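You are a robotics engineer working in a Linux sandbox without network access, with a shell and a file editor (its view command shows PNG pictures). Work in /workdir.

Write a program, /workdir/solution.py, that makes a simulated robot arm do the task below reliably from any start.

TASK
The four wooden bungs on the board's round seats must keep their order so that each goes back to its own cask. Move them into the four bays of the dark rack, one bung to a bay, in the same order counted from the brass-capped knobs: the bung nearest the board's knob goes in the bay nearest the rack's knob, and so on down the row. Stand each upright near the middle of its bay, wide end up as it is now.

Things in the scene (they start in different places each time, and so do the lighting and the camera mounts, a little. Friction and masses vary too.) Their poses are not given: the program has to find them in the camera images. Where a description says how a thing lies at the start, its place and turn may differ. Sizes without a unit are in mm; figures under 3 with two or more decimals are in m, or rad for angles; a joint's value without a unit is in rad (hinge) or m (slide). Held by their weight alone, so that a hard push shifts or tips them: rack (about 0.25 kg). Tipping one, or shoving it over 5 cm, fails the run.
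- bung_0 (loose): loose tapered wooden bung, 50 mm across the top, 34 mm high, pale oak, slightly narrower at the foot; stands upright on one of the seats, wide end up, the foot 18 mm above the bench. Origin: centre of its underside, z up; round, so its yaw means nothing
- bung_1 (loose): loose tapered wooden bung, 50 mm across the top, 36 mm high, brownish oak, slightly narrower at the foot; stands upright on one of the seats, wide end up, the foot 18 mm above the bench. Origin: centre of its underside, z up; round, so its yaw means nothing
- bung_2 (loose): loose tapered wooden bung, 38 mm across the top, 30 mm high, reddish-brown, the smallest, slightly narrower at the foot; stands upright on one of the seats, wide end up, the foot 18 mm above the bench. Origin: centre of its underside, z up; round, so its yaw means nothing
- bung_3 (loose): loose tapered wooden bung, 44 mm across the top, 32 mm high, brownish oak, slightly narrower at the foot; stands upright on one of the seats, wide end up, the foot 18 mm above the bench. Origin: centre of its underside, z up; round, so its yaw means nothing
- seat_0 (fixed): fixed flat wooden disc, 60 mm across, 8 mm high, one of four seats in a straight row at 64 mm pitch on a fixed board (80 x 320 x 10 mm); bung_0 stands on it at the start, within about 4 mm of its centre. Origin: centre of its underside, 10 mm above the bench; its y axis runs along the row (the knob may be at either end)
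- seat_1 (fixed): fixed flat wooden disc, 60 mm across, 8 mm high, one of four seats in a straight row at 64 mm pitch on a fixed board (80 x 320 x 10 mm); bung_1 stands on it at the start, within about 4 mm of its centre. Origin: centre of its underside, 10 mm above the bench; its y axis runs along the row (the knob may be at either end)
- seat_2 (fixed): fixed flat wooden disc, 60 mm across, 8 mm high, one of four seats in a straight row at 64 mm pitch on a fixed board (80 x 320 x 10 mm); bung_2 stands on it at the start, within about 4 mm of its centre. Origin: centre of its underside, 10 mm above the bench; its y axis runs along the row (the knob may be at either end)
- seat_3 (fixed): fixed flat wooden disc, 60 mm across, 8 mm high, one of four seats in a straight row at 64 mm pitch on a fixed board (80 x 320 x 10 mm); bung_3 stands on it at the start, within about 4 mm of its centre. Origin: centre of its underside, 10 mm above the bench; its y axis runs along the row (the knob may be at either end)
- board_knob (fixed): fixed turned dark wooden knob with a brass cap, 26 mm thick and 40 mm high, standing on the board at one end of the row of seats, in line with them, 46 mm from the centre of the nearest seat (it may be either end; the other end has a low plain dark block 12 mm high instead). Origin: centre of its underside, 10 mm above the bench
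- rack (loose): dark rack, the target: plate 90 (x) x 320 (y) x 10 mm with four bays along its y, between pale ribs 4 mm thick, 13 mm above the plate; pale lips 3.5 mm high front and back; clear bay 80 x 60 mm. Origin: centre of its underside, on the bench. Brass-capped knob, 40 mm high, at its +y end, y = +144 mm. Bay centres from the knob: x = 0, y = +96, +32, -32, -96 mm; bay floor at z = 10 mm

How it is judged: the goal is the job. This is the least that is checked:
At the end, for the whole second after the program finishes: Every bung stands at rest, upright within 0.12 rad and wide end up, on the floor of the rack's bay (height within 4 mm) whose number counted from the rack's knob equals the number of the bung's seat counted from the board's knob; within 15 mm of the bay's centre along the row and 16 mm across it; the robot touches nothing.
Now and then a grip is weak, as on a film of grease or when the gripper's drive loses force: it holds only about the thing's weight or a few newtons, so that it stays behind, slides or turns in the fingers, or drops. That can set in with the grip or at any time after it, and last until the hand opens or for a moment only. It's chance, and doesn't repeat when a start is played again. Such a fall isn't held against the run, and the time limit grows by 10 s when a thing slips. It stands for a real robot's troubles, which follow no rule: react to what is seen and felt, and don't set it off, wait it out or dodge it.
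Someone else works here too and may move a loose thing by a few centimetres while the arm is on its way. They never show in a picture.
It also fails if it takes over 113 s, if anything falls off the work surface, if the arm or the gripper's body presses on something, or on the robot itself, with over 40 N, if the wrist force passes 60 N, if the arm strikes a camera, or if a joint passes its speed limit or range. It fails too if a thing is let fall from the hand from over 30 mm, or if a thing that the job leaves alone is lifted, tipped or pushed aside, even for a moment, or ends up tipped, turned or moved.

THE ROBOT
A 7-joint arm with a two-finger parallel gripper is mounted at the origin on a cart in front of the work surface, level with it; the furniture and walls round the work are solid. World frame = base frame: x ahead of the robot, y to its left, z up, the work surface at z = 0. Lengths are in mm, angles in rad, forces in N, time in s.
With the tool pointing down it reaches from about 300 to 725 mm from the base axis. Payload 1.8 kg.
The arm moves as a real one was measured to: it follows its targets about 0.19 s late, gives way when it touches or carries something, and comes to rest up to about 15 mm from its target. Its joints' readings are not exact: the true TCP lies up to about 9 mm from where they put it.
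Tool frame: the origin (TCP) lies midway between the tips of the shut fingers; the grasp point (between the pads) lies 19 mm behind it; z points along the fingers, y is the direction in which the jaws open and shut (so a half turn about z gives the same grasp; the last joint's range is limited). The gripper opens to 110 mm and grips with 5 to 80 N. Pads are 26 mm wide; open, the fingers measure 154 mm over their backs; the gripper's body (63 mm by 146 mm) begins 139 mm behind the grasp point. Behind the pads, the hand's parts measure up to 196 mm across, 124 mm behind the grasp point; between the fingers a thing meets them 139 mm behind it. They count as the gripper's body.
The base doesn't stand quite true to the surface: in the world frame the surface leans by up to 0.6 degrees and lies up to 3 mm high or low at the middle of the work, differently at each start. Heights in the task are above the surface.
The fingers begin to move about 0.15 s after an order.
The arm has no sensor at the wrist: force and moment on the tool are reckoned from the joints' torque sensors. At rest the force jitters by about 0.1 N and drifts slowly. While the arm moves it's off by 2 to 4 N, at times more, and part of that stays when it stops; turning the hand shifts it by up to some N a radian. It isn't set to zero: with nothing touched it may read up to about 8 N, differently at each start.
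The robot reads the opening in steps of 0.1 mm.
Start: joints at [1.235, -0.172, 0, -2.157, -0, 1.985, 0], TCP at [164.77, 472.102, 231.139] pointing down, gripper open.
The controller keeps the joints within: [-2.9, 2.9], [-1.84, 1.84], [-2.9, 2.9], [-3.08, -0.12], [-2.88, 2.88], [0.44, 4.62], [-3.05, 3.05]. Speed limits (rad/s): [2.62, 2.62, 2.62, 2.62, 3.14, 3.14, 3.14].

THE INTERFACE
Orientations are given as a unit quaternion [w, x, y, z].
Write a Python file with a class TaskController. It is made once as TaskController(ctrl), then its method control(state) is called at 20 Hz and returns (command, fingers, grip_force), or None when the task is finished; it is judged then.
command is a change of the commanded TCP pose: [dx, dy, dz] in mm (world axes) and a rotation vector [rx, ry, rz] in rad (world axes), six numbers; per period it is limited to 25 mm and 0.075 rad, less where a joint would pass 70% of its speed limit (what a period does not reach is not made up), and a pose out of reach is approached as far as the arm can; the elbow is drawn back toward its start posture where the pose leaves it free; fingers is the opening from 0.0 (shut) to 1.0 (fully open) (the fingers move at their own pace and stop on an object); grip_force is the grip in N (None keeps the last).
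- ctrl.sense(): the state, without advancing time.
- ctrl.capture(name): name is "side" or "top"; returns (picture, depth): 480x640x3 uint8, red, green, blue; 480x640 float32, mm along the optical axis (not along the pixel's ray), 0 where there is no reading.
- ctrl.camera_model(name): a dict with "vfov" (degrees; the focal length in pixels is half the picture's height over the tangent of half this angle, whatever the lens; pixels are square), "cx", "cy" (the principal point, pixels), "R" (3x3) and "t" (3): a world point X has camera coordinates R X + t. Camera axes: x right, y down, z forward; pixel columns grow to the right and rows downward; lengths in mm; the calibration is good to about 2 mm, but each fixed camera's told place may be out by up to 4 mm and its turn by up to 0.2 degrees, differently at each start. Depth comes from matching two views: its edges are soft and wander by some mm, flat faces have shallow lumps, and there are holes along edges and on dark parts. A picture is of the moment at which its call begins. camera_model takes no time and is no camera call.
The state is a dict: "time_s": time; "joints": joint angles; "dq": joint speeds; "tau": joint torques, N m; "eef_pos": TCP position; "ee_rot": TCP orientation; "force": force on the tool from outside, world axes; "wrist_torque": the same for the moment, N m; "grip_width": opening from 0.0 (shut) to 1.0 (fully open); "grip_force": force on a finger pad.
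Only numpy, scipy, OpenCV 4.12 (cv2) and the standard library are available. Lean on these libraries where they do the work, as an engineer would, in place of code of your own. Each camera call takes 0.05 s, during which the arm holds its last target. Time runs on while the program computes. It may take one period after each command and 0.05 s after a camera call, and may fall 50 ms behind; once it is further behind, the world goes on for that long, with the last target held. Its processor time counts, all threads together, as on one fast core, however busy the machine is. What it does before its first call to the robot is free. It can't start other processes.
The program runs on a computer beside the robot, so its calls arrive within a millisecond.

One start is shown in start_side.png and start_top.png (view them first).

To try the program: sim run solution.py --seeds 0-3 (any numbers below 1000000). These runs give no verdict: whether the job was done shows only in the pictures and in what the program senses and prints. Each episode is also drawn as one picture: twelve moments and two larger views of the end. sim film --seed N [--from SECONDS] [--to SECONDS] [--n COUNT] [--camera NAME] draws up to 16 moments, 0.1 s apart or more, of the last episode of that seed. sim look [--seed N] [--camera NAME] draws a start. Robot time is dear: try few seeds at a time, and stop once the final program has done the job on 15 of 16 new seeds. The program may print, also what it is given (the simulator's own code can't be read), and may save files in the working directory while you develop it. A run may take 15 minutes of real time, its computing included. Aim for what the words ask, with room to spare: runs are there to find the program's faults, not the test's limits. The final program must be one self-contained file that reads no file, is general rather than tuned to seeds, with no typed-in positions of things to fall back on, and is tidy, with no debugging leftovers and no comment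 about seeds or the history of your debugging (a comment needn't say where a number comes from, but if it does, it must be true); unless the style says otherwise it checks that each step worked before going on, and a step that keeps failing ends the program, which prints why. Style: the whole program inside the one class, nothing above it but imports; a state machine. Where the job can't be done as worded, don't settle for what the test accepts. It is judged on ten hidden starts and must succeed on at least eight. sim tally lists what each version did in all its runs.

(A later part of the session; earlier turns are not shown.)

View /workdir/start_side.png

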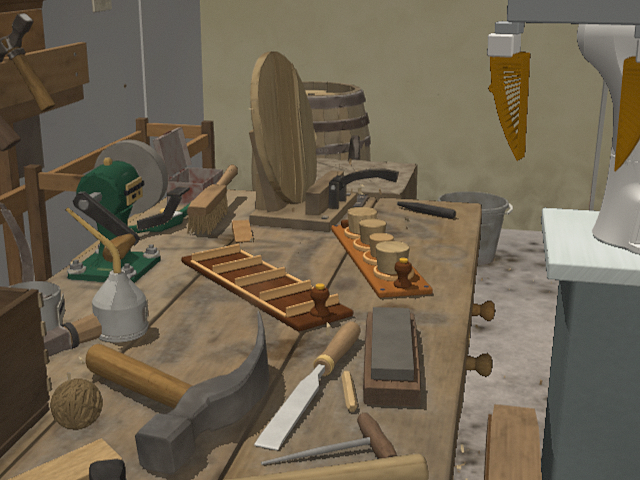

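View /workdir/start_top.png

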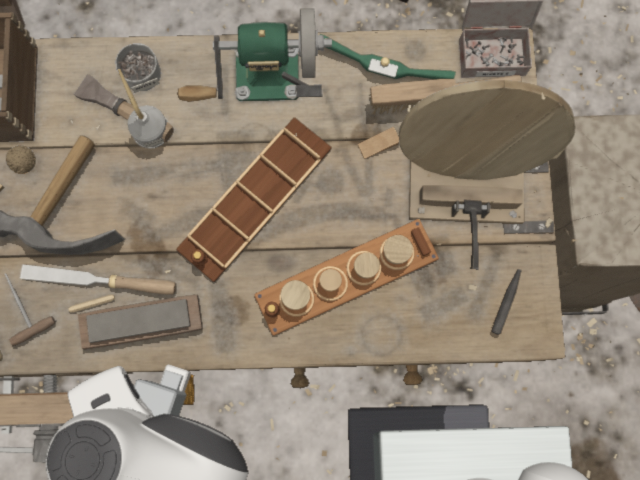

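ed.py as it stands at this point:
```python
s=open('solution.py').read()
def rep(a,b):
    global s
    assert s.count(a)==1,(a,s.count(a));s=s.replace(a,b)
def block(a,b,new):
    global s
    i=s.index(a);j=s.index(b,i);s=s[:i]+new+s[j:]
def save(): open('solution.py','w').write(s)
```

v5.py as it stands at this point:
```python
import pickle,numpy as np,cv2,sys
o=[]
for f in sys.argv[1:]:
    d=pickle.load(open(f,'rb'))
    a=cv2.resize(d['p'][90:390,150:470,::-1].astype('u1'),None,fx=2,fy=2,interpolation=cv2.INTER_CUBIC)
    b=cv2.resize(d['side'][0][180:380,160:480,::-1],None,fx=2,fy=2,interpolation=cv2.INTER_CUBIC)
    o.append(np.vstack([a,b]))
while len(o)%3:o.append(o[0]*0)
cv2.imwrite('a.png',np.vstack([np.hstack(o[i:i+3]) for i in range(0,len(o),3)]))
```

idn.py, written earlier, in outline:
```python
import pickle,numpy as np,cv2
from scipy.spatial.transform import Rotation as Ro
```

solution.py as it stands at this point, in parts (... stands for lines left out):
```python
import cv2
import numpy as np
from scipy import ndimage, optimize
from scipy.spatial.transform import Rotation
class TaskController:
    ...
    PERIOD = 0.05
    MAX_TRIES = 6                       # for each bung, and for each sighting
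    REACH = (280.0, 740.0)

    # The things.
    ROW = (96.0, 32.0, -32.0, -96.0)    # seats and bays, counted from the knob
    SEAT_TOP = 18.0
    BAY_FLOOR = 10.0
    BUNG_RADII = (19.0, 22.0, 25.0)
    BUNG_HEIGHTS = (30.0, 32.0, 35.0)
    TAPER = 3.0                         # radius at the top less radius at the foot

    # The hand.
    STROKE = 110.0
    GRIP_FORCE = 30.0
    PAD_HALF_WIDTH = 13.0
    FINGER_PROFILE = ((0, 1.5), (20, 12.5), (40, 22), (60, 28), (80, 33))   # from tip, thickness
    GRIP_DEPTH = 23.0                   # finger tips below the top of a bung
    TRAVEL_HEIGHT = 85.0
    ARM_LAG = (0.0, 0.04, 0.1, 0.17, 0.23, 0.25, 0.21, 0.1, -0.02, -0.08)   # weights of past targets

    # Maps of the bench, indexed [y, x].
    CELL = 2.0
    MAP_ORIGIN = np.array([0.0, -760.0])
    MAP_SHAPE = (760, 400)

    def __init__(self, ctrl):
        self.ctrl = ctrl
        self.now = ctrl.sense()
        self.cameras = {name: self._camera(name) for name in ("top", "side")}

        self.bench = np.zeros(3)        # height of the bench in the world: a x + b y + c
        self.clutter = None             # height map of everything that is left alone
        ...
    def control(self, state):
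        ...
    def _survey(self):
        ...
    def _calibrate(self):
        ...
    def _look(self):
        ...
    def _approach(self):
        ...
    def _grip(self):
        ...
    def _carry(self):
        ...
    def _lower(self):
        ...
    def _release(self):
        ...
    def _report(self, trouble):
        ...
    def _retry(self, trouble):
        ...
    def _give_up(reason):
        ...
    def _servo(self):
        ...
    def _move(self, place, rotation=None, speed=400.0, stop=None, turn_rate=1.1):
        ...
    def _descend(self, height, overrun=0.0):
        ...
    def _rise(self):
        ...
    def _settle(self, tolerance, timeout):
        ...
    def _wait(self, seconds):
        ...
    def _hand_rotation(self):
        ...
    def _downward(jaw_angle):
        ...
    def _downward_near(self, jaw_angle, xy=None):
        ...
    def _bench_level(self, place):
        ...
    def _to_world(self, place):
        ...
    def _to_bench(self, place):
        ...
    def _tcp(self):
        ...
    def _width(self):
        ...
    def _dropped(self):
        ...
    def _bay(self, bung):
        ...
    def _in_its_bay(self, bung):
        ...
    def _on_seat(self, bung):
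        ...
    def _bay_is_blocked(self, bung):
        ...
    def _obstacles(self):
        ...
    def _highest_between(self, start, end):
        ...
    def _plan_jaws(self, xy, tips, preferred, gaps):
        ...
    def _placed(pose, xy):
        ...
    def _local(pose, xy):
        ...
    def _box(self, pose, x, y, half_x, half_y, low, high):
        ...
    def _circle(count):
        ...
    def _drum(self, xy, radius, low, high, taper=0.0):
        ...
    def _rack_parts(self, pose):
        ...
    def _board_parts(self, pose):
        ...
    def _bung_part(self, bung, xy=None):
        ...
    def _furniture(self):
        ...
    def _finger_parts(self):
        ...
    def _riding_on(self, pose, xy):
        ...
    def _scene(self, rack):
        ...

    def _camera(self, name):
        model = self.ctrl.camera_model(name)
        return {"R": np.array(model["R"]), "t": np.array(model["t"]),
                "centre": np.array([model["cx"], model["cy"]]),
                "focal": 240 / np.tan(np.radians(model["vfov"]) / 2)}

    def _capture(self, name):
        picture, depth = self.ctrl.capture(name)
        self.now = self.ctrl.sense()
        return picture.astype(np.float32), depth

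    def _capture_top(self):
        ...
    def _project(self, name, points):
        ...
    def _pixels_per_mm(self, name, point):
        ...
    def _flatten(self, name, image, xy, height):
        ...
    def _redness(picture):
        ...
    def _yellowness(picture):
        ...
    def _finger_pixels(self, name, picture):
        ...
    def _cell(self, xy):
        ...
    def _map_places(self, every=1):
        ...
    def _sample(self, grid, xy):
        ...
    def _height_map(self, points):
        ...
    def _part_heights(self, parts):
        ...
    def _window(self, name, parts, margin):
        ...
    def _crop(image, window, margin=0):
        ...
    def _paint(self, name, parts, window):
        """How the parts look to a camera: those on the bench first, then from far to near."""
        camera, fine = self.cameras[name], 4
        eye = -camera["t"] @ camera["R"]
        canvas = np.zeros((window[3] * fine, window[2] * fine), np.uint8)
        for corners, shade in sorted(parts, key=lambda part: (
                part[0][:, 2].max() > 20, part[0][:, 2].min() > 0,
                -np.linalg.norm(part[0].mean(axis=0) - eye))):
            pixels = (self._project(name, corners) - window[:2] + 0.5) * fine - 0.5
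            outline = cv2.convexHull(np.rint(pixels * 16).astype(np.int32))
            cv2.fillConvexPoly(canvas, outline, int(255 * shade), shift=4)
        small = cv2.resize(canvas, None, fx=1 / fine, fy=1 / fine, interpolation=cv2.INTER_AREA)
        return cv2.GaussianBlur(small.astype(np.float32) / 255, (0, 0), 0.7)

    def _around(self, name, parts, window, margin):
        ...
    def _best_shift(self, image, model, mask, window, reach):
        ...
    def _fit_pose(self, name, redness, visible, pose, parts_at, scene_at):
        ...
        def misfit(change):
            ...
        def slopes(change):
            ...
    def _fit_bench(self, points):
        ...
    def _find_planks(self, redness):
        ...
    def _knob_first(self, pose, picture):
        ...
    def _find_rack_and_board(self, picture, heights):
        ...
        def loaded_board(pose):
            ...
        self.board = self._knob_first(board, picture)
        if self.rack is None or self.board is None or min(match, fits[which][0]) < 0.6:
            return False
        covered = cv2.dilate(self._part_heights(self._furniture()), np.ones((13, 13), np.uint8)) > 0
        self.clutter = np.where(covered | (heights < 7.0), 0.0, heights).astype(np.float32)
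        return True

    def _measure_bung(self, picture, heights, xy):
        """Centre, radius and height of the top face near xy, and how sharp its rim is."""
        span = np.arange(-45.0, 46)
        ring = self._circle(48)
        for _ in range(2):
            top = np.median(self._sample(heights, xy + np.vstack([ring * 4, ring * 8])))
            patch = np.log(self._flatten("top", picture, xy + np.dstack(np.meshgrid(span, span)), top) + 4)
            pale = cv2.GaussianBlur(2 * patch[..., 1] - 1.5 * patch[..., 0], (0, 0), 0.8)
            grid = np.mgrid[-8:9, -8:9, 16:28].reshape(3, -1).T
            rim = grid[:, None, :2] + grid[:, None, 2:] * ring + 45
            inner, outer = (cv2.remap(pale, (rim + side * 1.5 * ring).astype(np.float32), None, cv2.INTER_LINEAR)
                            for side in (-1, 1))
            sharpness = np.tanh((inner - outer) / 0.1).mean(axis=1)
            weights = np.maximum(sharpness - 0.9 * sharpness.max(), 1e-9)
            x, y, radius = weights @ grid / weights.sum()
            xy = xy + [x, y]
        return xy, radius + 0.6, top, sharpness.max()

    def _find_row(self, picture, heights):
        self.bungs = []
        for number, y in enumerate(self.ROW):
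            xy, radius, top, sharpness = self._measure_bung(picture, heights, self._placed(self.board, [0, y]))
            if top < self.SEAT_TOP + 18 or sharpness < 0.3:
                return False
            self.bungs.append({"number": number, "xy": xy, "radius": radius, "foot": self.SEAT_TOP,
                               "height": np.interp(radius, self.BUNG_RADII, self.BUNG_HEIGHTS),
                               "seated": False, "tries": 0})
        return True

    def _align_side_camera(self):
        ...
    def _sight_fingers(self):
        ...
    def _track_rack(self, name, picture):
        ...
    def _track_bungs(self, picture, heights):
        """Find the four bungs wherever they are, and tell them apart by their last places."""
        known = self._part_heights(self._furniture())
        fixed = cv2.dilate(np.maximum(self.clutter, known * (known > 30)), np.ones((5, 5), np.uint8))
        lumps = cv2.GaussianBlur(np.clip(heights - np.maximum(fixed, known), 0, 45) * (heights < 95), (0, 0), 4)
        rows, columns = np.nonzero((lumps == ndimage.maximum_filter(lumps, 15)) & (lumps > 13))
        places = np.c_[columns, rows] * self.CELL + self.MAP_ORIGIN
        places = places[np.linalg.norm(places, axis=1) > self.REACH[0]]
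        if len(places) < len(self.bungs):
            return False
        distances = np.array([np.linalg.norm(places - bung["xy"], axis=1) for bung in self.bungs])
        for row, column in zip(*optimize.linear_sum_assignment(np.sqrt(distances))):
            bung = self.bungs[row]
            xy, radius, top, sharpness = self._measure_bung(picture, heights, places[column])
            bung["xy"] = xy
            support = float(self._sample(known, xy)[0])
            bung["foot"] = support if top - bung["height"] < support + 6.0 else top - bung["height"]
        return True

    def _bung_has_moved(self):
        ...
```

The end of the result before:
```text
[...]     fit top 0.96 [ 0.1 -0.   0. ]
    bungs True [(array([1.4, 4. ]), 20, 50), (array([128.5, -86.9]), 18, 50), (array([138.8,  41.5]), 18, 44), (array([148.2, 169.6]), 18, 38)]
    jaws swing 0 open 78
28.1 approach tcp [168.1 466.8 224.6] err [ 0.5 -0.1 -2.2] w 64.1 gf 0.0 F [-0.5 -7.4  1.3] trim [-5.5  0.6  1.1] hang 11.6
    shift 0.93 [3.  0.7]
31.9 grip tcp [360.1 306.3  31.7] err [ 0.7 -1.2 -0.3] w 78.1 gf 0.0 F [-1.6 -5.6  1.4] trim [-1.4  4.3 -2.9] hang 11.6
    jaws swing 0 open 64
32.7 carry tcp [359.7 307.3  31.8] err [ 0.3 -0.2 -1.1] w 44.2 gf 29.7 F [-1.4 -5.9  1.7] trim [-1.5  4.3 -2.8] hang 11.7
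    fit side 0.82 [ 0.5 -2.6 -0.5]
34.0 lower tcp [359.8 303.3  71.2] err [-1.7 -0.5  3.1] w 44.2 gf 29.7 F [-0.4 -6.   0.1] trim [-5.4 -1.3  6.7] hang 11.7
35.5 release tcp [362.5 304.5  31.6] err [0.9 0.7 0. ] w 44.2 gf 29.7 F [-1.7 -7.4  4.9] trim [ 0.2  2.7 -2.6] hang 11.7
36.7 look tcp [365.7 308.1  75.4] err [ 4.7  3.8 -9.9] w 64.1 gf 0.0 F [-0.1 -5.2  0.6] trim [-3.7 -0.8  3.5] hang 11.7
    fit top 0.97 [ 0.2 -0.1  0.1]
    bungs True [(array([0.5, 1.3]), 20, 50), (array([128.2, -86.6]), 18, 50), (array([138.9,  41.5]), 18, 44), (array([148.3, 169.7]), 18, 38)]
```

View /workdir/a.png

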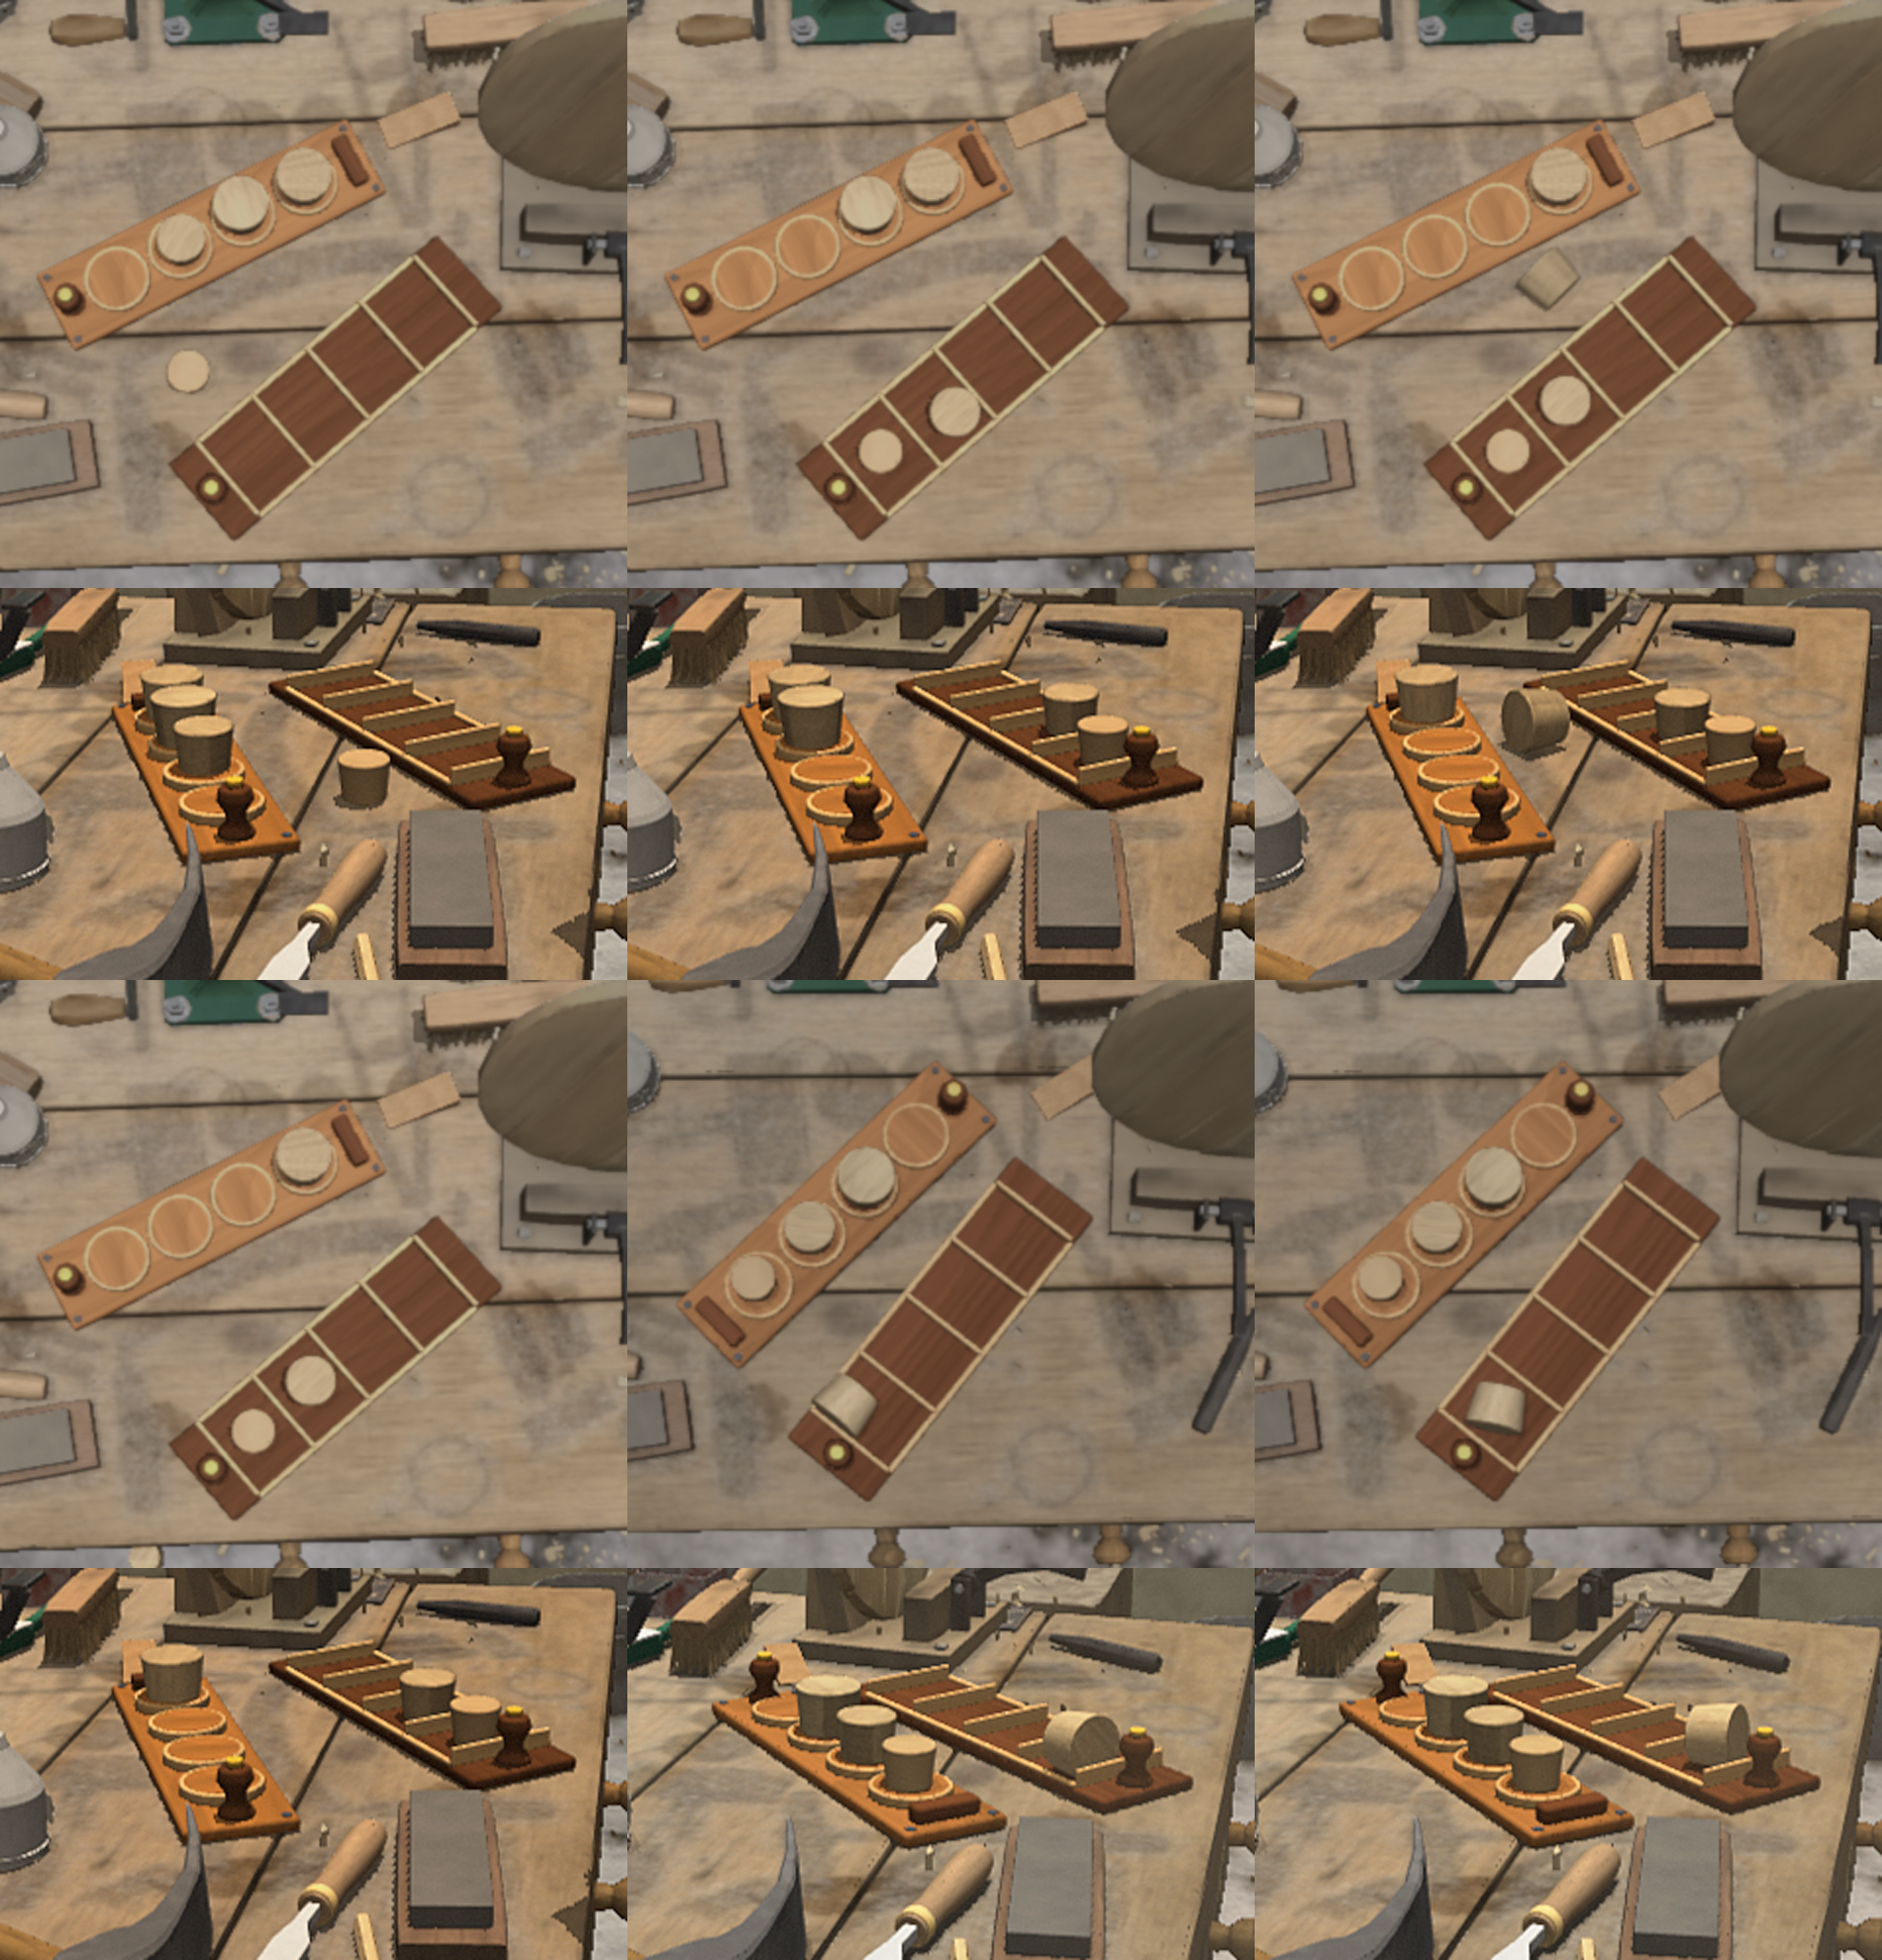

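```bash
cd /workdir; grep -h "bungs" logs/303397225.txt | sed -n 6,8p | cut -c1-170; sed -n '/^5[89]\|^6[0-9]/p' logs/303397225.txt | cut -c1-120; mkdir -p looks; cp logs/*.look looks/
python3 - <<'E'
from ed import *
block("    def _measure_bung","    def _find_row",'''    def _top_near(self, heights, xy):
        ring = self._circle(16)
        return float(np.median(self._sample(heights, xy + np.vstack([ring * 4, ring * 8]))))

    def _patch(self, picture, xy, height):
        """Logarithm of the top picture on a level plane, 1 mm to the pixel, xy in the middle."""
        span = np.arange(-self.PATCH, self.PATCH + 1.0)
        patch = self._flatten("top", picture, xy + np.dstack(np.meshgrid(span, span)), height)
        return cv2.GaussianBlur(np.log(patch + 4), (0, 0), 0.8)

    def _step_across(self, patch, points, normals):
        """Change of a patch's values from just outside to just inside some outline points."""
        inner, outer = (cv2.remap(patch, (points + self.PATCH + side * 1.5 * normals).astype(np.float32),
                                  None, cv2.INTER_LINEAR) for side in (-1, 1))
        return inner - outer

    def _measure_top_face(self, picture, heights, xy):
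        """Centre, radius and height of the pale round face near xy, and how clear its rim is."""
        ring = self._circle(48)
        circles = np.mgrid[-8:9, -8:9, 14:28].reshape(3, -1).T
        for _ in range(2):
            top = self._top_near(heights, xy)
            paleness = self._patch(picture, xy, top) @ np.float32([-1.5, 2.0, 0.0])
            steps = self._step_across(paleness, circles[:, None, :2] + circles[:, None, 2:] * ring, ring)
            scores = np.tanh(steps / 0.1).mean(axis=1)
            weights = np.maximum(scores - 0.9 * scores.max(), 1e-9)
            x, y, radius = weights @ circles / weights.sum()
            xy = xy + [x, y]
        return xy, radius + 0.6, top, scores.max()

    def _measure_lying(self, picture, heights, xy, bung):
        """Centre and heading (foot to top) of a bung on its side, and how clear its outline is."""
        radius, half = bung["radius"], bung["height"] / 2
        level = self._top_near(heights, xy) - radius
        patch = self._patch(picture, xy, level)
        eye = -self.cameras["top"]["t"] @ self.cameras["top"]["R"]
        parallax = (xy - eye[:2]) / (eye[2] - level)
        along, around = np.linspace(0.1, 0.9, 12), np.linspace(0.5, np.pi - 0.5, 8)
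        flanks = [(half * (2 * s - 1), side * (radius - self.TAPER * (1 - s)), 0, 0, side)
                  for side in (-1, 1) for s in along]
        rims = [(end * half - 0.1 * r * np.sin(a), r * np.cos(a), r * np.sin(a), end, 0)
                for end, r in ((-1, radius - self.TAPER), (1, radius)) for a in around]
        outline = np.array(flanks + rims)
        shifts = np.mgrid[-10:11, -10:11].reshape(2, -1).T
        found = []
        for heading in np.radians(np.arange(0, 360, 5)):
            points = self._placed([0, 0, heading], outline[:, :2]) + outline[:, 2:3] * parallax
            steps = self._step_across(patch, shifts[:, None] + points, self._placed([0, 0, heading], outline[:, 3:]))
            contrast = np.abs(steps[..., 1]) + 2 * np.abs(steps[..., 0] - steps[..., 1])
            scores = np.tanh(contrast / 0.2).mean(axis=1)
            found.append((scores.max(), heading, *shifts[scores.argmax()]))
        score, heading, x, y = max(found)
        self.dbg=found
        return xy + [x, y], heading, level - radius, score

''')
rep("    MAP_SHAPE = (760, 400)\n","    MAP_SHAPE = (760, 400)\n    PATCH = 50                          # half width of the close-ups of a bung\n")
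s=__import__('ed').s
import ed; ed.s=s.replace("self._measure_bung(","self._measure_top_face(");save()
E
cat > off2.py <<'E'
import pickle,numpy as np,cv2,glob,sys,time
from solution import TaskController as T
np.set_printoptions(precision=2,suppress=True,linewidth=170)
for f in sorted(glob.glob('looks/*.look')):
    d=pickle.load(open(f,'rb'));c=T.__new__(T);c.__dict__.update(d['me']);p=d['p'].astype('f4')
    for b in c.bungs:
      if b['tries'] and not b['seated']:
        xy,r,top,sc=c._measure_top_face(p,d['h'],b['xy']);print(f,'r %.1f/%.1f top %.0f round %.2f'%(r,b['radius'],top,sc),end=' | ')
        for tp in(2,3,4,5):
            c.TAPER=tp;x,h,l,s=c._measure_lying(p,d['h'],b['xy'],b);o=max(q[0] for q in c.dbg if np.cos(q[1]-h)<0)
            print('%.0f %.2f (%.2f)'%(np.degrees(h),s,o),end='  ')
        print(x-b['xy'],round(l))
E
python3 off2.py
```

```text
    bungs True [(array([1.4, 0.1]), 10, 37), (array([ 1.1, -1.5]), 10, 44), (array([92.7,  3.1]), 9, 50), (array([157.4,  -1.7]), 18, 50)]
    bungs True [(array([1.3, 0.2]), 10, 37), (array([ 1.3, -1.5]), 10, 44), (array([89.6,  4.8]), 10, 50), (array([157.4,  -1.5]), 18, 50)]
    bungs True [(array([1.6, 0.1]), 10, 37), (array([ 1.2, -1.4]), 10, 44), (array([83.6,  8.4]), 10, 50), (array([157.8,  -1.7]), 18, 50)]
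58.8 release tcp [463.6 243.2  78.7] err [22.6 16.5  0.7] w 23.5 gf 0.0 F [ 4.6 -5.6 -1.2] trim [-7.8 -4.8  5.5] hang 11
59.5 look tcp [436.2 225.7  83.4] err [-4.2 -1.5 -1.9] w 23.5 gf 0.0 F [ 3.5 -6.2 -1.2] trim [-1.  -2.4  1.5] hang 11.2
62.0 approach tcp [167.4 465.3 223.2] err [ 2.2 -0.2 -2.7] w 23.5 gf 0.0 F [ 3.4 -7.2 -0.4] trim [-3.8  0.5  0.6] hang 1
66.4 grip tcp [502.  281.7  19.7] err [-0.9  0.4 -0.7] w 77.8 gf 0.0 F [ 4.5 -6.4 -0.2] trim [ 0.6  4.8 -2.7] hang 11.2
67.2 release tcp [502.  282.4  19.7] err [-0.9  1.1 -0.7] w 36.9 gf 28.3 F [ 3.6 -7.   1.1] trim [ 0.6  4.8 -2.7] hang 1
68.4 look tcp [507.7 286.9  79.3] err [ 5.6  5.2 -5.9] w 63.8 gf 0.0 F [ 3.3 -7.1 -0.7] trim [-2.8 -2.2  3.6] hang 11.1
looks/303397225_10.look r 14.6/24.9 top 329 round 0.28 | 235 0.44 (0.43)  255 0.45 (0.43)  240 0.47 (0.44)  240 0.47 (0.44)  [ 9. 10.] 189
looks/303397225_11.look r 16.5/24.9 top 0 round 0.34 | 265 0.39 (0.37)  265 0.38 (0.37)  255 0.38 (0.37)  255 0.38 (0.37)  [-6. 10.] -50
looks/303397225_2.look r 18.1/18.3 top 28 round 0.74 | 80 0.60 (0.60)  75 0.61 (0.59)  345 0.60 (0.59)  340 0.59 (0.58)  [-1.  3.] -9
looks/303397225_4.look r 22.0/21.9 top 40 round 0.92 | 340 0.85 (0.84)  315 0.86 (0.83)  320 0.86 (0.83)  320 0.86 (0.82)  [1. 1.] -4
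looks/303397225_6.look r 18.7/24.9 top 43 round 0.45 | 45 0.66 (0.60)  45 0.67 (0.57)  45 0.66 (0.55)  45 0.64 (0.55)  [3. 0.] -7
looks/303397225_7.look r 19.2/24.9 top 45 round 0.46 | 40 0.71 (0.64)  40 0.72 (0.63)  40 0.72 (0.60)  40 0.71 (0.58)  [2. 0.] -5
looks/303397225_8.look r 17.5/24.9 top 43 round 0.47 | 40 0.70 (0.61)  40 0.72 (0.59)  40 0.72 (0.58)  40 0.70 (0.58)  [6. 0.] -7
looks/303397225_9.look r 17.2/24.9 top 42 round 0.47 | 35 0.68 (0.62)  35 0.71 (0.61)  40 0.72 (0.58)  40 0.70 (0.58)  [6. 0.] -6
looks/303437242_2.look r 25.0/25.1 top 44 round 0.89 | 80 0.76 (0.76)  0 0.77 (0.75)  80 0.77 (0.74)  75 0.78 (0.73)  [ 4. -2.] -6
looks/303437242_4.look r 21.3/21.1 top 31 round 0.74 | 40 0.59 (0.55)  40 0.59 (0.55)  345 0.60 (0.58)  345 0.59 (0.57)  [-1.  2.] -11
looks/303437242_7.look r 15.0/18.3 top 33 round 0.61 | 220 0.72 (0.69)  220 0.74 (0.67)  220 0.74 (0.66)  220 0.72 (0.67)  [ 4. -3.] -4
looks/303538869_2.look r 19.2/25.0 top 54 round 0.81 | 140 0.84 (0.81)  140 0.85 (0.83)  55 0.85 (0.85)  60 0.87 (0.81)  [-1.  3.] 4
looks/303538869_3.look r 21.9/25.0 top 55 round 0.95 | 145 0.99 (0.90)  145 1.00 (0.91)  145 1.00 (0.91)  145 1.00 (0.90)  [1. 2.] 5
looks/303538869_4.look r 22.2/25.0 top 55 round 0.95 | 150 0.99 (0.89)  150 1.00 (0.90)  150 1.00 (0.90)  150 1.00 (0.90)  [1. 1.] 5
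looks/303538869_5.look r 22.3/25.0 top 54 round 0.96 | 155 0.99 (0.90)  155 1.00 (0.91)  155 1.00 (0.91)  155 1.00 (0.90)  [1. 1.] 4
looks/303538869_6.look r 22.4/25.0 top 55 round 0.96 | 160 0.99 (0.90)  160 1.00 (0.91)  160 1.00 (0.92)  160 1.00 (0.91)  [1. 1.] 5
looks/303538869_7.look r 22.5/25.0 top 56 round 0.96 | 165 0.99 (0.90)  165 1.00 (0.91)  165 1.00 (0.92)  165 1.00 (0.91)  [1. 1.] 5
```

```bash
cd /workdir; python3 v5.py looks/303437242_{2,4,7}.look
```

View /workdir/a.png

View /workdir/pics/film_21_6.png

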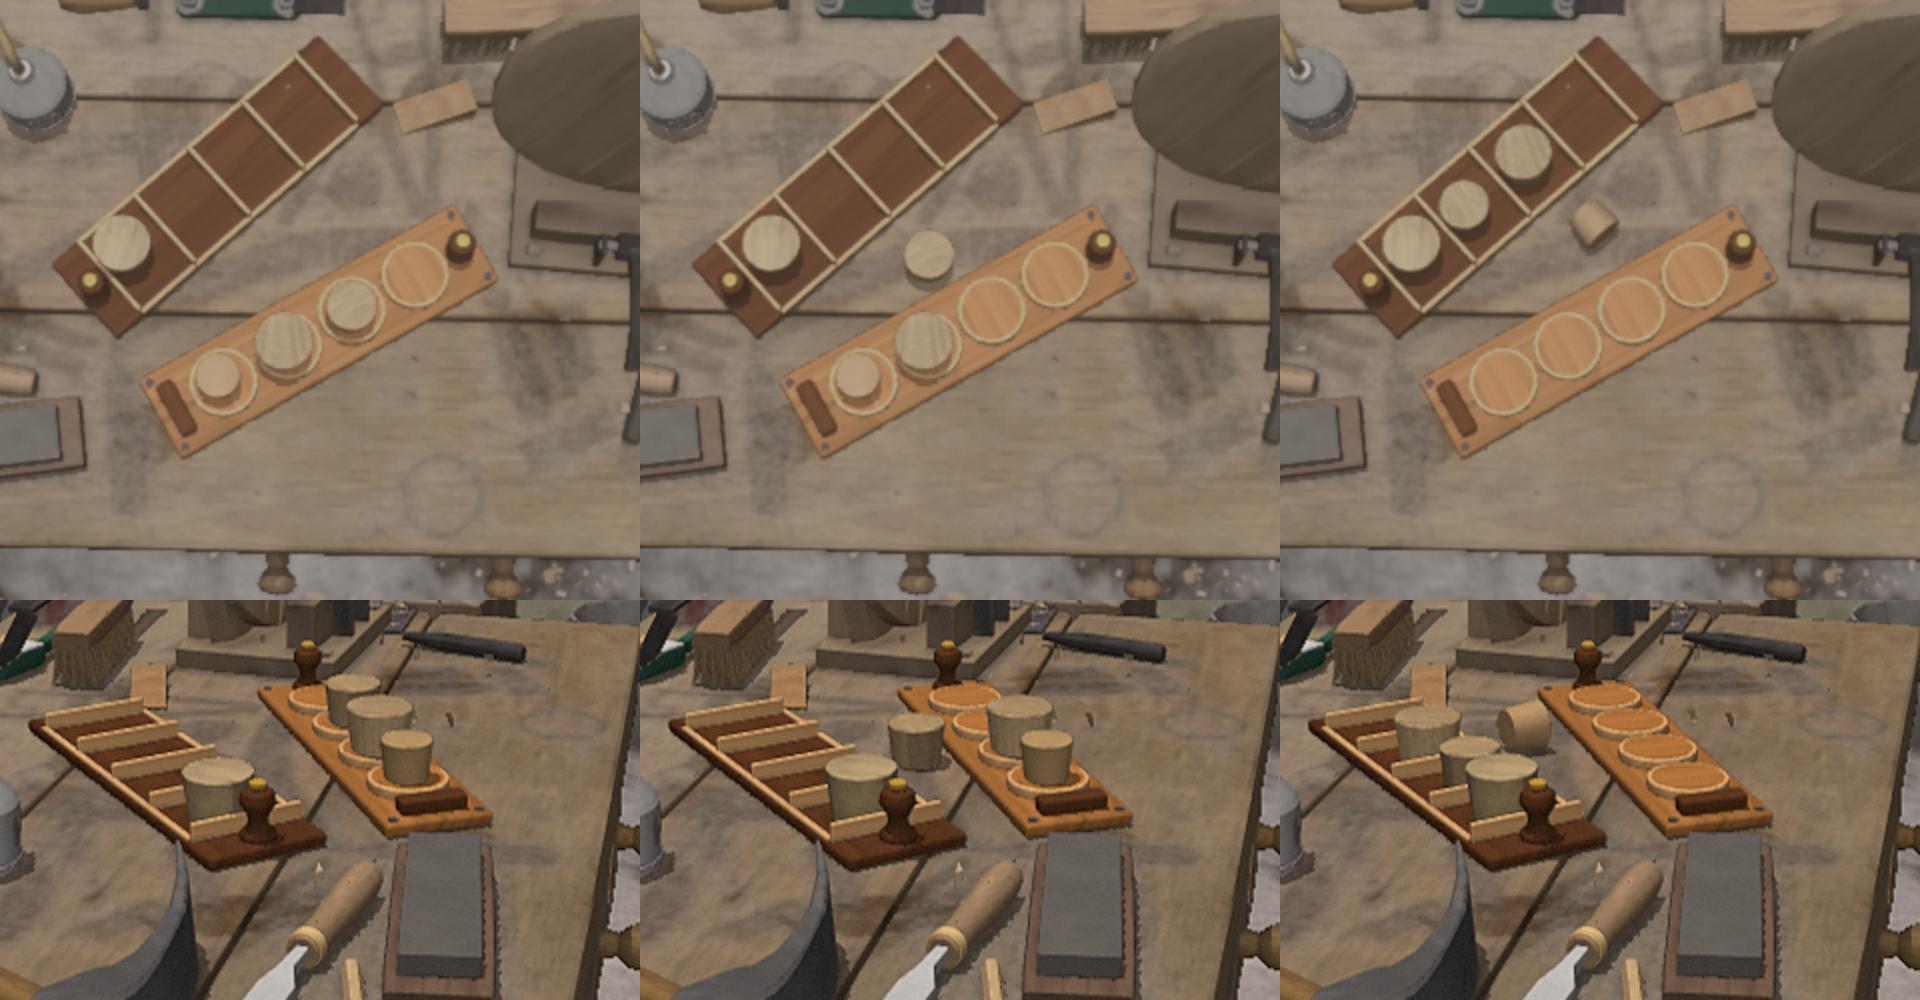

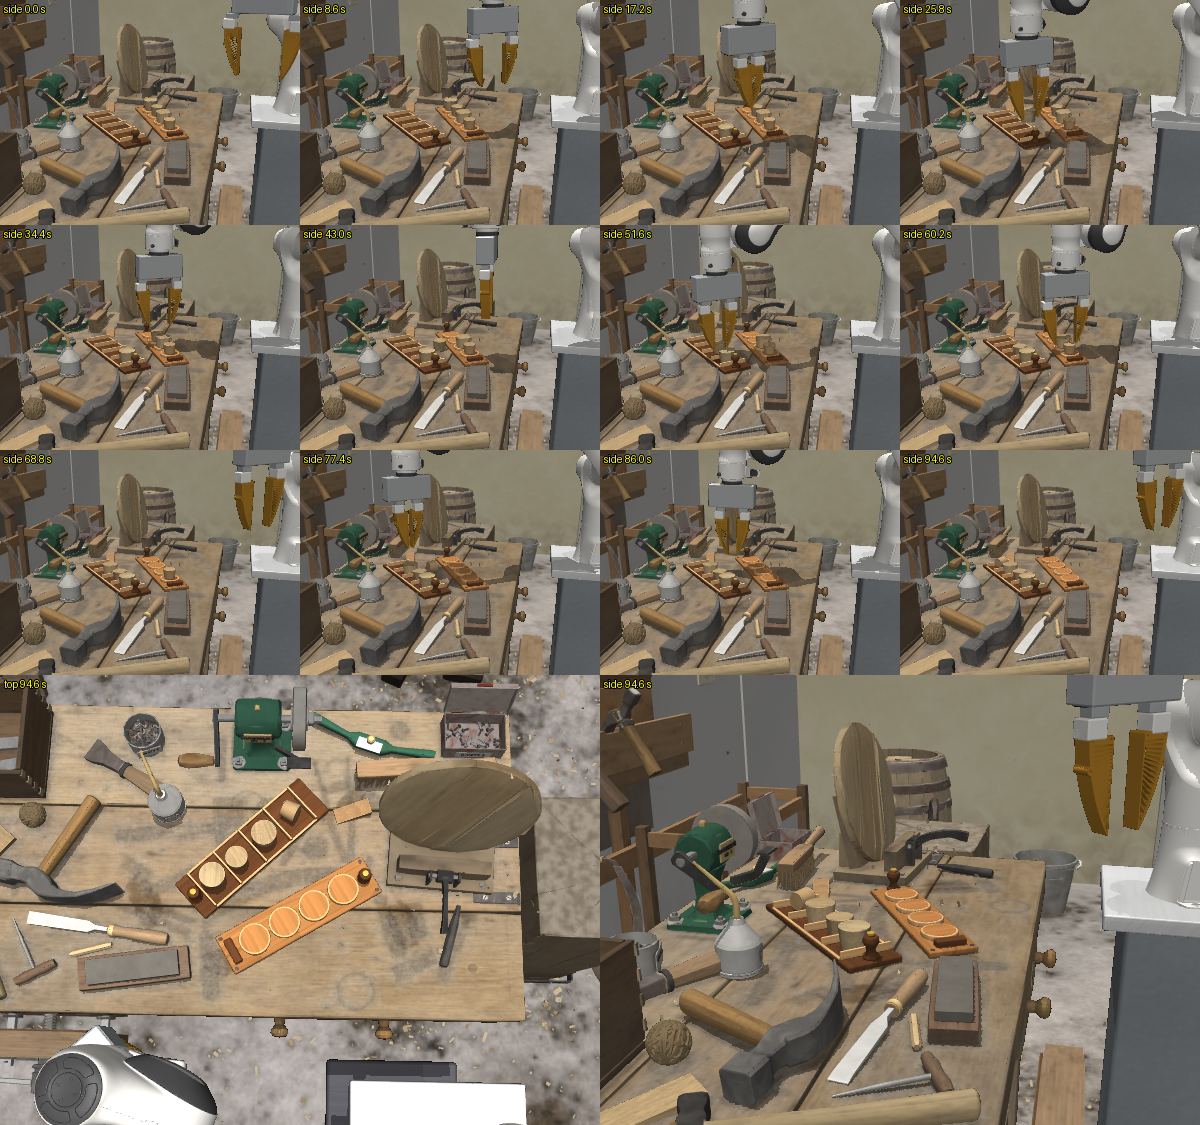

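```bash
cd /workdir; python3 - <<'E'
from ed import *
rep("    TAPER = 3.0                         # radius at the top less radius at the foot","    TAPER = 0.85                        # width of a bung's foot over that of its top")
block("    def _measure_lying","    def _find_row",'''    def _outline_scorer(self, picture, xy, level):
        """A function giving the best (score, shift) of an outline (x, y, z, normal) placed near xy."""
        patch = self._patch(picture, xy, level)
        tones = np.dstack([patch[..., 1], 2 * (patch[..., 0] - patch[..., 1])])
        slope_x, slope_y = (cv2.Sobel(tones, -1, *order, scale=1 / 8) for order in ((1, 0), (0, 1)))
        steepest = cv2.dilate(np.hypot(slope_x, slope_y).sum(axis=2), np.ones((9, 9), np.uint8))
        edges = np.dstack([slope_x, slope_y]) / (steepest[..., None] + 0.01)
        eye = self._eye("top")
        parallax = (xy - eye[:2]) / (eye[2] - level)
        shifts = np.mgrid[-10:11, -10:11].reshape(2, -1).T

        def score(outline, heading=0.0):
            points = self._placed([0, 0, heading], outline[:, :2]) + outline[:, 2:3] * parallax
            normals = self._placed([0, 0, heading], outline[:, 3:]).astype(np.float32)
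            found = cv2.remap(edges, (shifts[:, None] + points + self.PATCH).astype(np.float32),
                              None, cv2.INTER_LINEAR)
            across = np.abs(found[..., :2] * normals[:, :1] + found[..., 2:] * normals[:, 1:])
            scores = np.mean((across[..., 0] + across[..., 1]) ** 2, axis=1)
            return scores.max(), shifts[scores.argmax()]

        return score

    def _measure_attitude(self, picture, xy, top, bung):
        """Score, centre and axis (foot to top) of the best match: upright, upside down or lying."""
        wide, half = bung["radius"], bung["height"] / 2
        narrow = wide * self.TAPER
        score = self._outline_scorer(picture, xy, top)
        ring = self._circle(40)
        found = [(*score(np.c_[ring * radius, np.zeros(40), ring]), np.array([0.0, 0.0, up]))
                 for radius, up in ((wide - 0.5, 1), (narrow - 0.5, -1))]
        flanks = [(half * (2 * s - 1), side * (narrow + s * (wide - narrow)), -wide, 0, side)
                  for side in (-1, 1) for s in np.linspace(0.1, 0.9, 10)]
        rims = [(end * half - 0.1 * r * np.sin(a), r * np.cos(a), r * np.sin(a) - wide, end, 0)
                for end, r in ((-1, narrow), (1, wide)) for a in np.linspace(0.5, np.pi - 0.5, 10)]
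        lying = np.array(flanks + rims)
        found += [(*score(lying, heading), np.array([np.cos(heading), np.sin(heading), 0.0]))
                  for heading in np.radians(np.arange(0, 360, 6))]
        self.dbg=found
        best, shift, axis = max(found, key=lambda item: item[0])
        return best, xy + shift, axis

''')
rep('''    def _capture(self, name):''','''    def _eye(self, name):
        return -self.cameras[name]["t"] @ self.cameras[name]["R"]

    def _capture(self, name):''')
rep('''        camera, fine = self.cameras[name], 4
        eye = -camera["t"] @ camera["R"]
''','''        eye, fine = self._eye(name), 4
''')
save()
E
cat > off2.py <<'E'
import pickle,numpy as np,cv2,glob,sys,time
from solution import TaskController as T
np.set_printoptions(precision=2,suppress=True,linewidth=170)
up=[]
for f in sorted(glob.glob(sys.argv[1]+'/*.look')):
    d=pickle.load(open(f,'rb'));c=T.__new__(T);c.__dict__.update(d['me']);p=d['p'].astype('f4')
    for b in c.bungs:
        t=time.time();s,x,ax=c._measure_attitude(p,b['xy'],c._top_near(d['h'],b['xy']),b);t=time.time()-t;F=c.dbg
        l=max(F[2:],key=lambda q:q[0]);o=max(q[0] for q in F[2:] if q[2]@l[2]<0)
        if (b['tries'] and not b['seated']) or ax[2]<1: print(f,b['number'],'r%.0f up %.2f inv %.2f lie %.2f opp %.2f'%(b['radius'],F[0][0],F[1][0],l[0],o),ax,x-b['xy'],'%.3f'%t)
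        else: up.append((F[0][0],F[1][0],l[0]))
up=np.array(up);print(len(up),up.min(0),up.max(0),(up[:,0]-up[:,1:].max(1)).min())
E
python3 off2.py looks
```

```text
looks/303397225_10.look 2 r25 up 0.12 inv 0.12 lie 0.19 opp 0.18 [-0.41  0.91  0.  ] [10. -9.] 0.034
looks/303397225_11.look 2 r25 up 0.13 inv 0.16 lie 0.24 opp 0.21 [0.21 0.98 0.  ] [-8. 10.] 0.033
looks/303397225_2.look 0 r18 up 0.53 inv 0.23 lie 0.26 opp 0.25 [0. 0. 1.] [0. 0.] 0.033
looks/303397225_4.look 1 r22 up 0.58 inv 0.29 lie 0.38 opp 0.36 [0. 0. 1.] [0. 0.] 0.033
looks/303397225_6.look 2 r25 up 0.28 inv 0.25 lie 0.42 opp 0.29 [0.74 0.67 0.  ] [4. 1.] 0.033
looks/303397225_7.look 2 r25 up 0.26 inv 0.26 lie 0.46 opp 0.29 [0.74 0.67 0.  ] [2. 0.] 0.032
looks/303397225_8.look 2 r25 up 0.25 inv 0.24 lie 0.44 opp 0.27 [0.81 0.59 0.  ] [6. 0.] 0.032
looks/303397225_9.look 2 r25 up 0.25 inv 0.23 lie 0.42 opp 0.27 [0.81 0.59 0.  ] [6. 1.] 0.032
looks/303437242_2.look 0 r25 up 0.52 inv 0.27 lie 0.32 opp 0.27 [0. 0. 1.] [0. 1.] 0.032
looks/303437242_4.look 1 r21 up 0.49 inv 0.24 lie 0.26 opp 0.26 [0. 0. 1.] [0. 0.] 0.032
looks/303437242_7.look 3 r18 up 0.29 inv 0.35 lie 0.43 opp 0.37 [-0.74 -0.67  0.  ] [ 3. -3.] 0.032
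looks/303538869_2.look 0 r25 up 0.29 inv 0.35 lie 0.52 opp 0.38 [-0.74  0.67  0.  ] [2. 6.] 0.032
looks/303538869_3.look 0 r25 up 0.35 inv 0.30 lie 0.66 opp 0.45 [-0.81  0.59  0.  ] [1. 2.] 0.032
looks/303538869_4.look 0 r25 up 0.37 inv 0.33 lie 0.66 opp 0.43 [-0.87  0.5   0.  ] [1. 1.] 0.031
looks/303538869_5.look 0 r25 up 0.35 inv 0.34 lie 0.66 opp 0.43 [-0.91  0.41  0.  ] [1. 1.] 0.033
looks/303538869_6.look 0 r25 up 0.33 inv 0.34 lie 0.66 opp 0.44 [-0.95  0.31  0.  ] [1. 1.] 0.033
looks/303538869_7.look 0 r25 up 0.36 inv 0.35 lie 0.64 opp 0.45 [-0.98  0.21  0.  ] [1. 1.] 0.032
51 [0.43 0.26 0.28] [0.69 0.3  0.38] 0.11442241
```

```bash
cd /workdir; cat > ik.py <<'E'
from idn import *
q0=np.array([1.235,-.172,0,-2.157,0,1.985,0])
def down(j):return Ro.from_euler('xz',[np.pi,j+np.pi/2])
def step(q,p,R):
    for _ in range(3):
        ax,o,Rm=fk(q);t=o[-1]+Rm[:,2]*348.3
        if step.off is None: step.off=Ro.from_matrix(Rm).inv()*down(1.235-np.pi/2)
        J=np.vstack([np.cross(ax,t-o).T/1000,ax.T]);e=np.r_[(p-t)/1000,(R*(Ro.from_matrix(Rm)*step.off).inv()).as_rotvec()]
        Jp=np.linalg.pinv(J);q=q+Jp@e+(np.eye(7)-Jp@J)@(q0-q)*.02
    return q,o,ax
step.off=None
def go(q,a,b):
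    m=0
    for s in np.linspace(0,1,30):
        q1,o,ax=step(q,a[0]+s*(b[0]-a[0]),Ro.from_rotvec(s*(b[1]*a[1].inv()).as_rotvec())*a[1]);m=max(m,np.abs(q1-q).max());q=q1
    return q,o,ax,m*29
for xy in((480,280),(400,250),(560,250),(450,130),(520,400)):
  br=np.arctan2(xy[1],xy[0])
  for rel in(110,130,150,-130):
    for sg in(1,-1):
        h=br+np.radians(rel);A0=(np.array([164.8,472.1,231.]),down(1.235-np.pi/2));P=np.array([*xy,35.])
        B=(P,down(br-np.pi/2));Cc=(P,down(h+sg*np.pi/2));Dd_=(P,Ro.from_rotvec(np.array([-np.sin(h),np.cos(h),0]))*Cc[1])
        q=go(q0,A0,B)[0];q=go(q,B,Cc)[0];q,o,ax,m=go(q,Cc,Dd_)
        if sg==1 : print(xy,rel,q,'wrist',o[5].round(),'ax6z %.2f rate %.1f'%(ax[5,2],m),end=' ')
        else: print('q7 %.2f'%q[6])
E
python3 ik.py
```

```text
(480, 280) 110 [ 1.67  0.59 -0.69 -2.19 -0.85  2.26  2.42] wrist [245. 400. 279.] ax6z 0.56 rate 1.7 q7 -0.60
(480, 280) 130 [ 1.44  0.34 -0.49 -2.44 -1.48  2.33  2.65] wrist [230. 326. 289.] ax6z 0.40 rate 2.6 q7 -0.48
(480, 280) 150 [ 1.17  0.19 -0.34 -2.62 -2.1   2.4   2.84] wrist [232. 253. 294.] ax6z 0.25 rate 4.5 q7 -0.32
(480, 280) -130 [ 0.4   0.32 -0.31 -2.44  1.61  2.11 -2.66] wrist [397.  40. 289.] ax6z -0.39 rate 2.4 q7 0.49
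(400, 250) 110 [ 1.33  0.34 -0.21 -2.39 -1.08  2.05  2.66] wrist [177. 372. 289.] ax6z 0.39 rate 2.1 q7 -0.47
(400, 250) 130 [ 1.15  0.17 -0.06 -2.65 -1.52  2.17  2.76] wrist [153. 296. 292.] ax6z 0.31 rate 2.6 q7 -0.38
(400, 250) 150 [ 1.04  0.03 -0.09 -2.86 -2.06  2.28  2.88] wrist [154. 219. 295.] ax6z 0.22 rate 4.1 q7 -0.26
(400, 250) -130 [ 0.63  0.2  -0.6  -2.65  1.57  2.05 -2.76] wrist [333.   8. 292.] ax6z -0.31 rate 2.7 q7 0.38
(560, 250) 110 [ 1.78  0.94 -1.   -2.05 -0.35  2.43  2.04] wrist [315. 391. 257.] ax6z 0.75 rate 1.3 q7 -0.71
(560, 250) 130 [ 2.05  1.13 -1.18 -2.41 -0.03  2.98  1.67] wrist [263. 297. 231.] ax6z 0.84 rate 1.8 q7 -0.57
(560, 250) 150 [ 1.88  1.01 -0.96 -2.6   0.51  3.59  0.93] wrist [233. 212. 180.] ax6z 0.68 rate 2.6 q7 -0.35
(560, 250) -130 [ 0.21  0.41 -0.18 -2.27  1.6   2.16 -2.58] wrist [445.  20. 286.] ax6z -0.45 rate 2.2 q7 0.57
(450, 130) 110 [ 1.18  0.34 -0.33 -2.4  -1.05  2.09  2.64] wrist [268. 308. 288.] ax6z 0.40 rate 2.1 q7 -0.48
(450, 130) 130 [ 1.    0.17 -0.18 -2.66 -1.51  2.19  2.76] wrist [225. 242. 292.] ax6z 0.31 rate 2.6 q7 -0.38
(450, 130) 150 [ 0.9   0.03 -0.22 -2.87 -2.06  2.28  2.88] wrist [205. 168. 295.] ax6z 0.21 rate 4.0 q7 -0.26
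(450, 130) -130 [ 0.51  0.23 -0.76 -2.66  1.59  2.02 -2.77] wrist [320. -84. 292.] ax6z -0.31 rate 2.7 q7 0.38
(520, 400) 110 [ 1.85  0.94 -0.9  -1.89 -0.44  2.37  2.06] wrist [250. 480. 258.] ax6z 0.74 rate 1.2 q7 -0.77
(520, 400) 130 [ 2.15  1.12 -1.16 -2.27 -0.15  2.95  1.73] wrist [223. 377. 235.] ax6z 0.83 rate 1.6 q7 -0.64
(520, 400) 150 [ 2.03  1.04 -0.97 -2.48  0.46  3.55  0.92] wrist [211. 288. 179.] ax6z 0.68 rate 2.3 q7 -0.41
(520, 400) -130 [ 0.21  0.48  0.11 -2.15  1.52  2.27 -2.51] wrist [457. 148. 283.] ax6z -0.50 rate 2.1 q7 0.63
```

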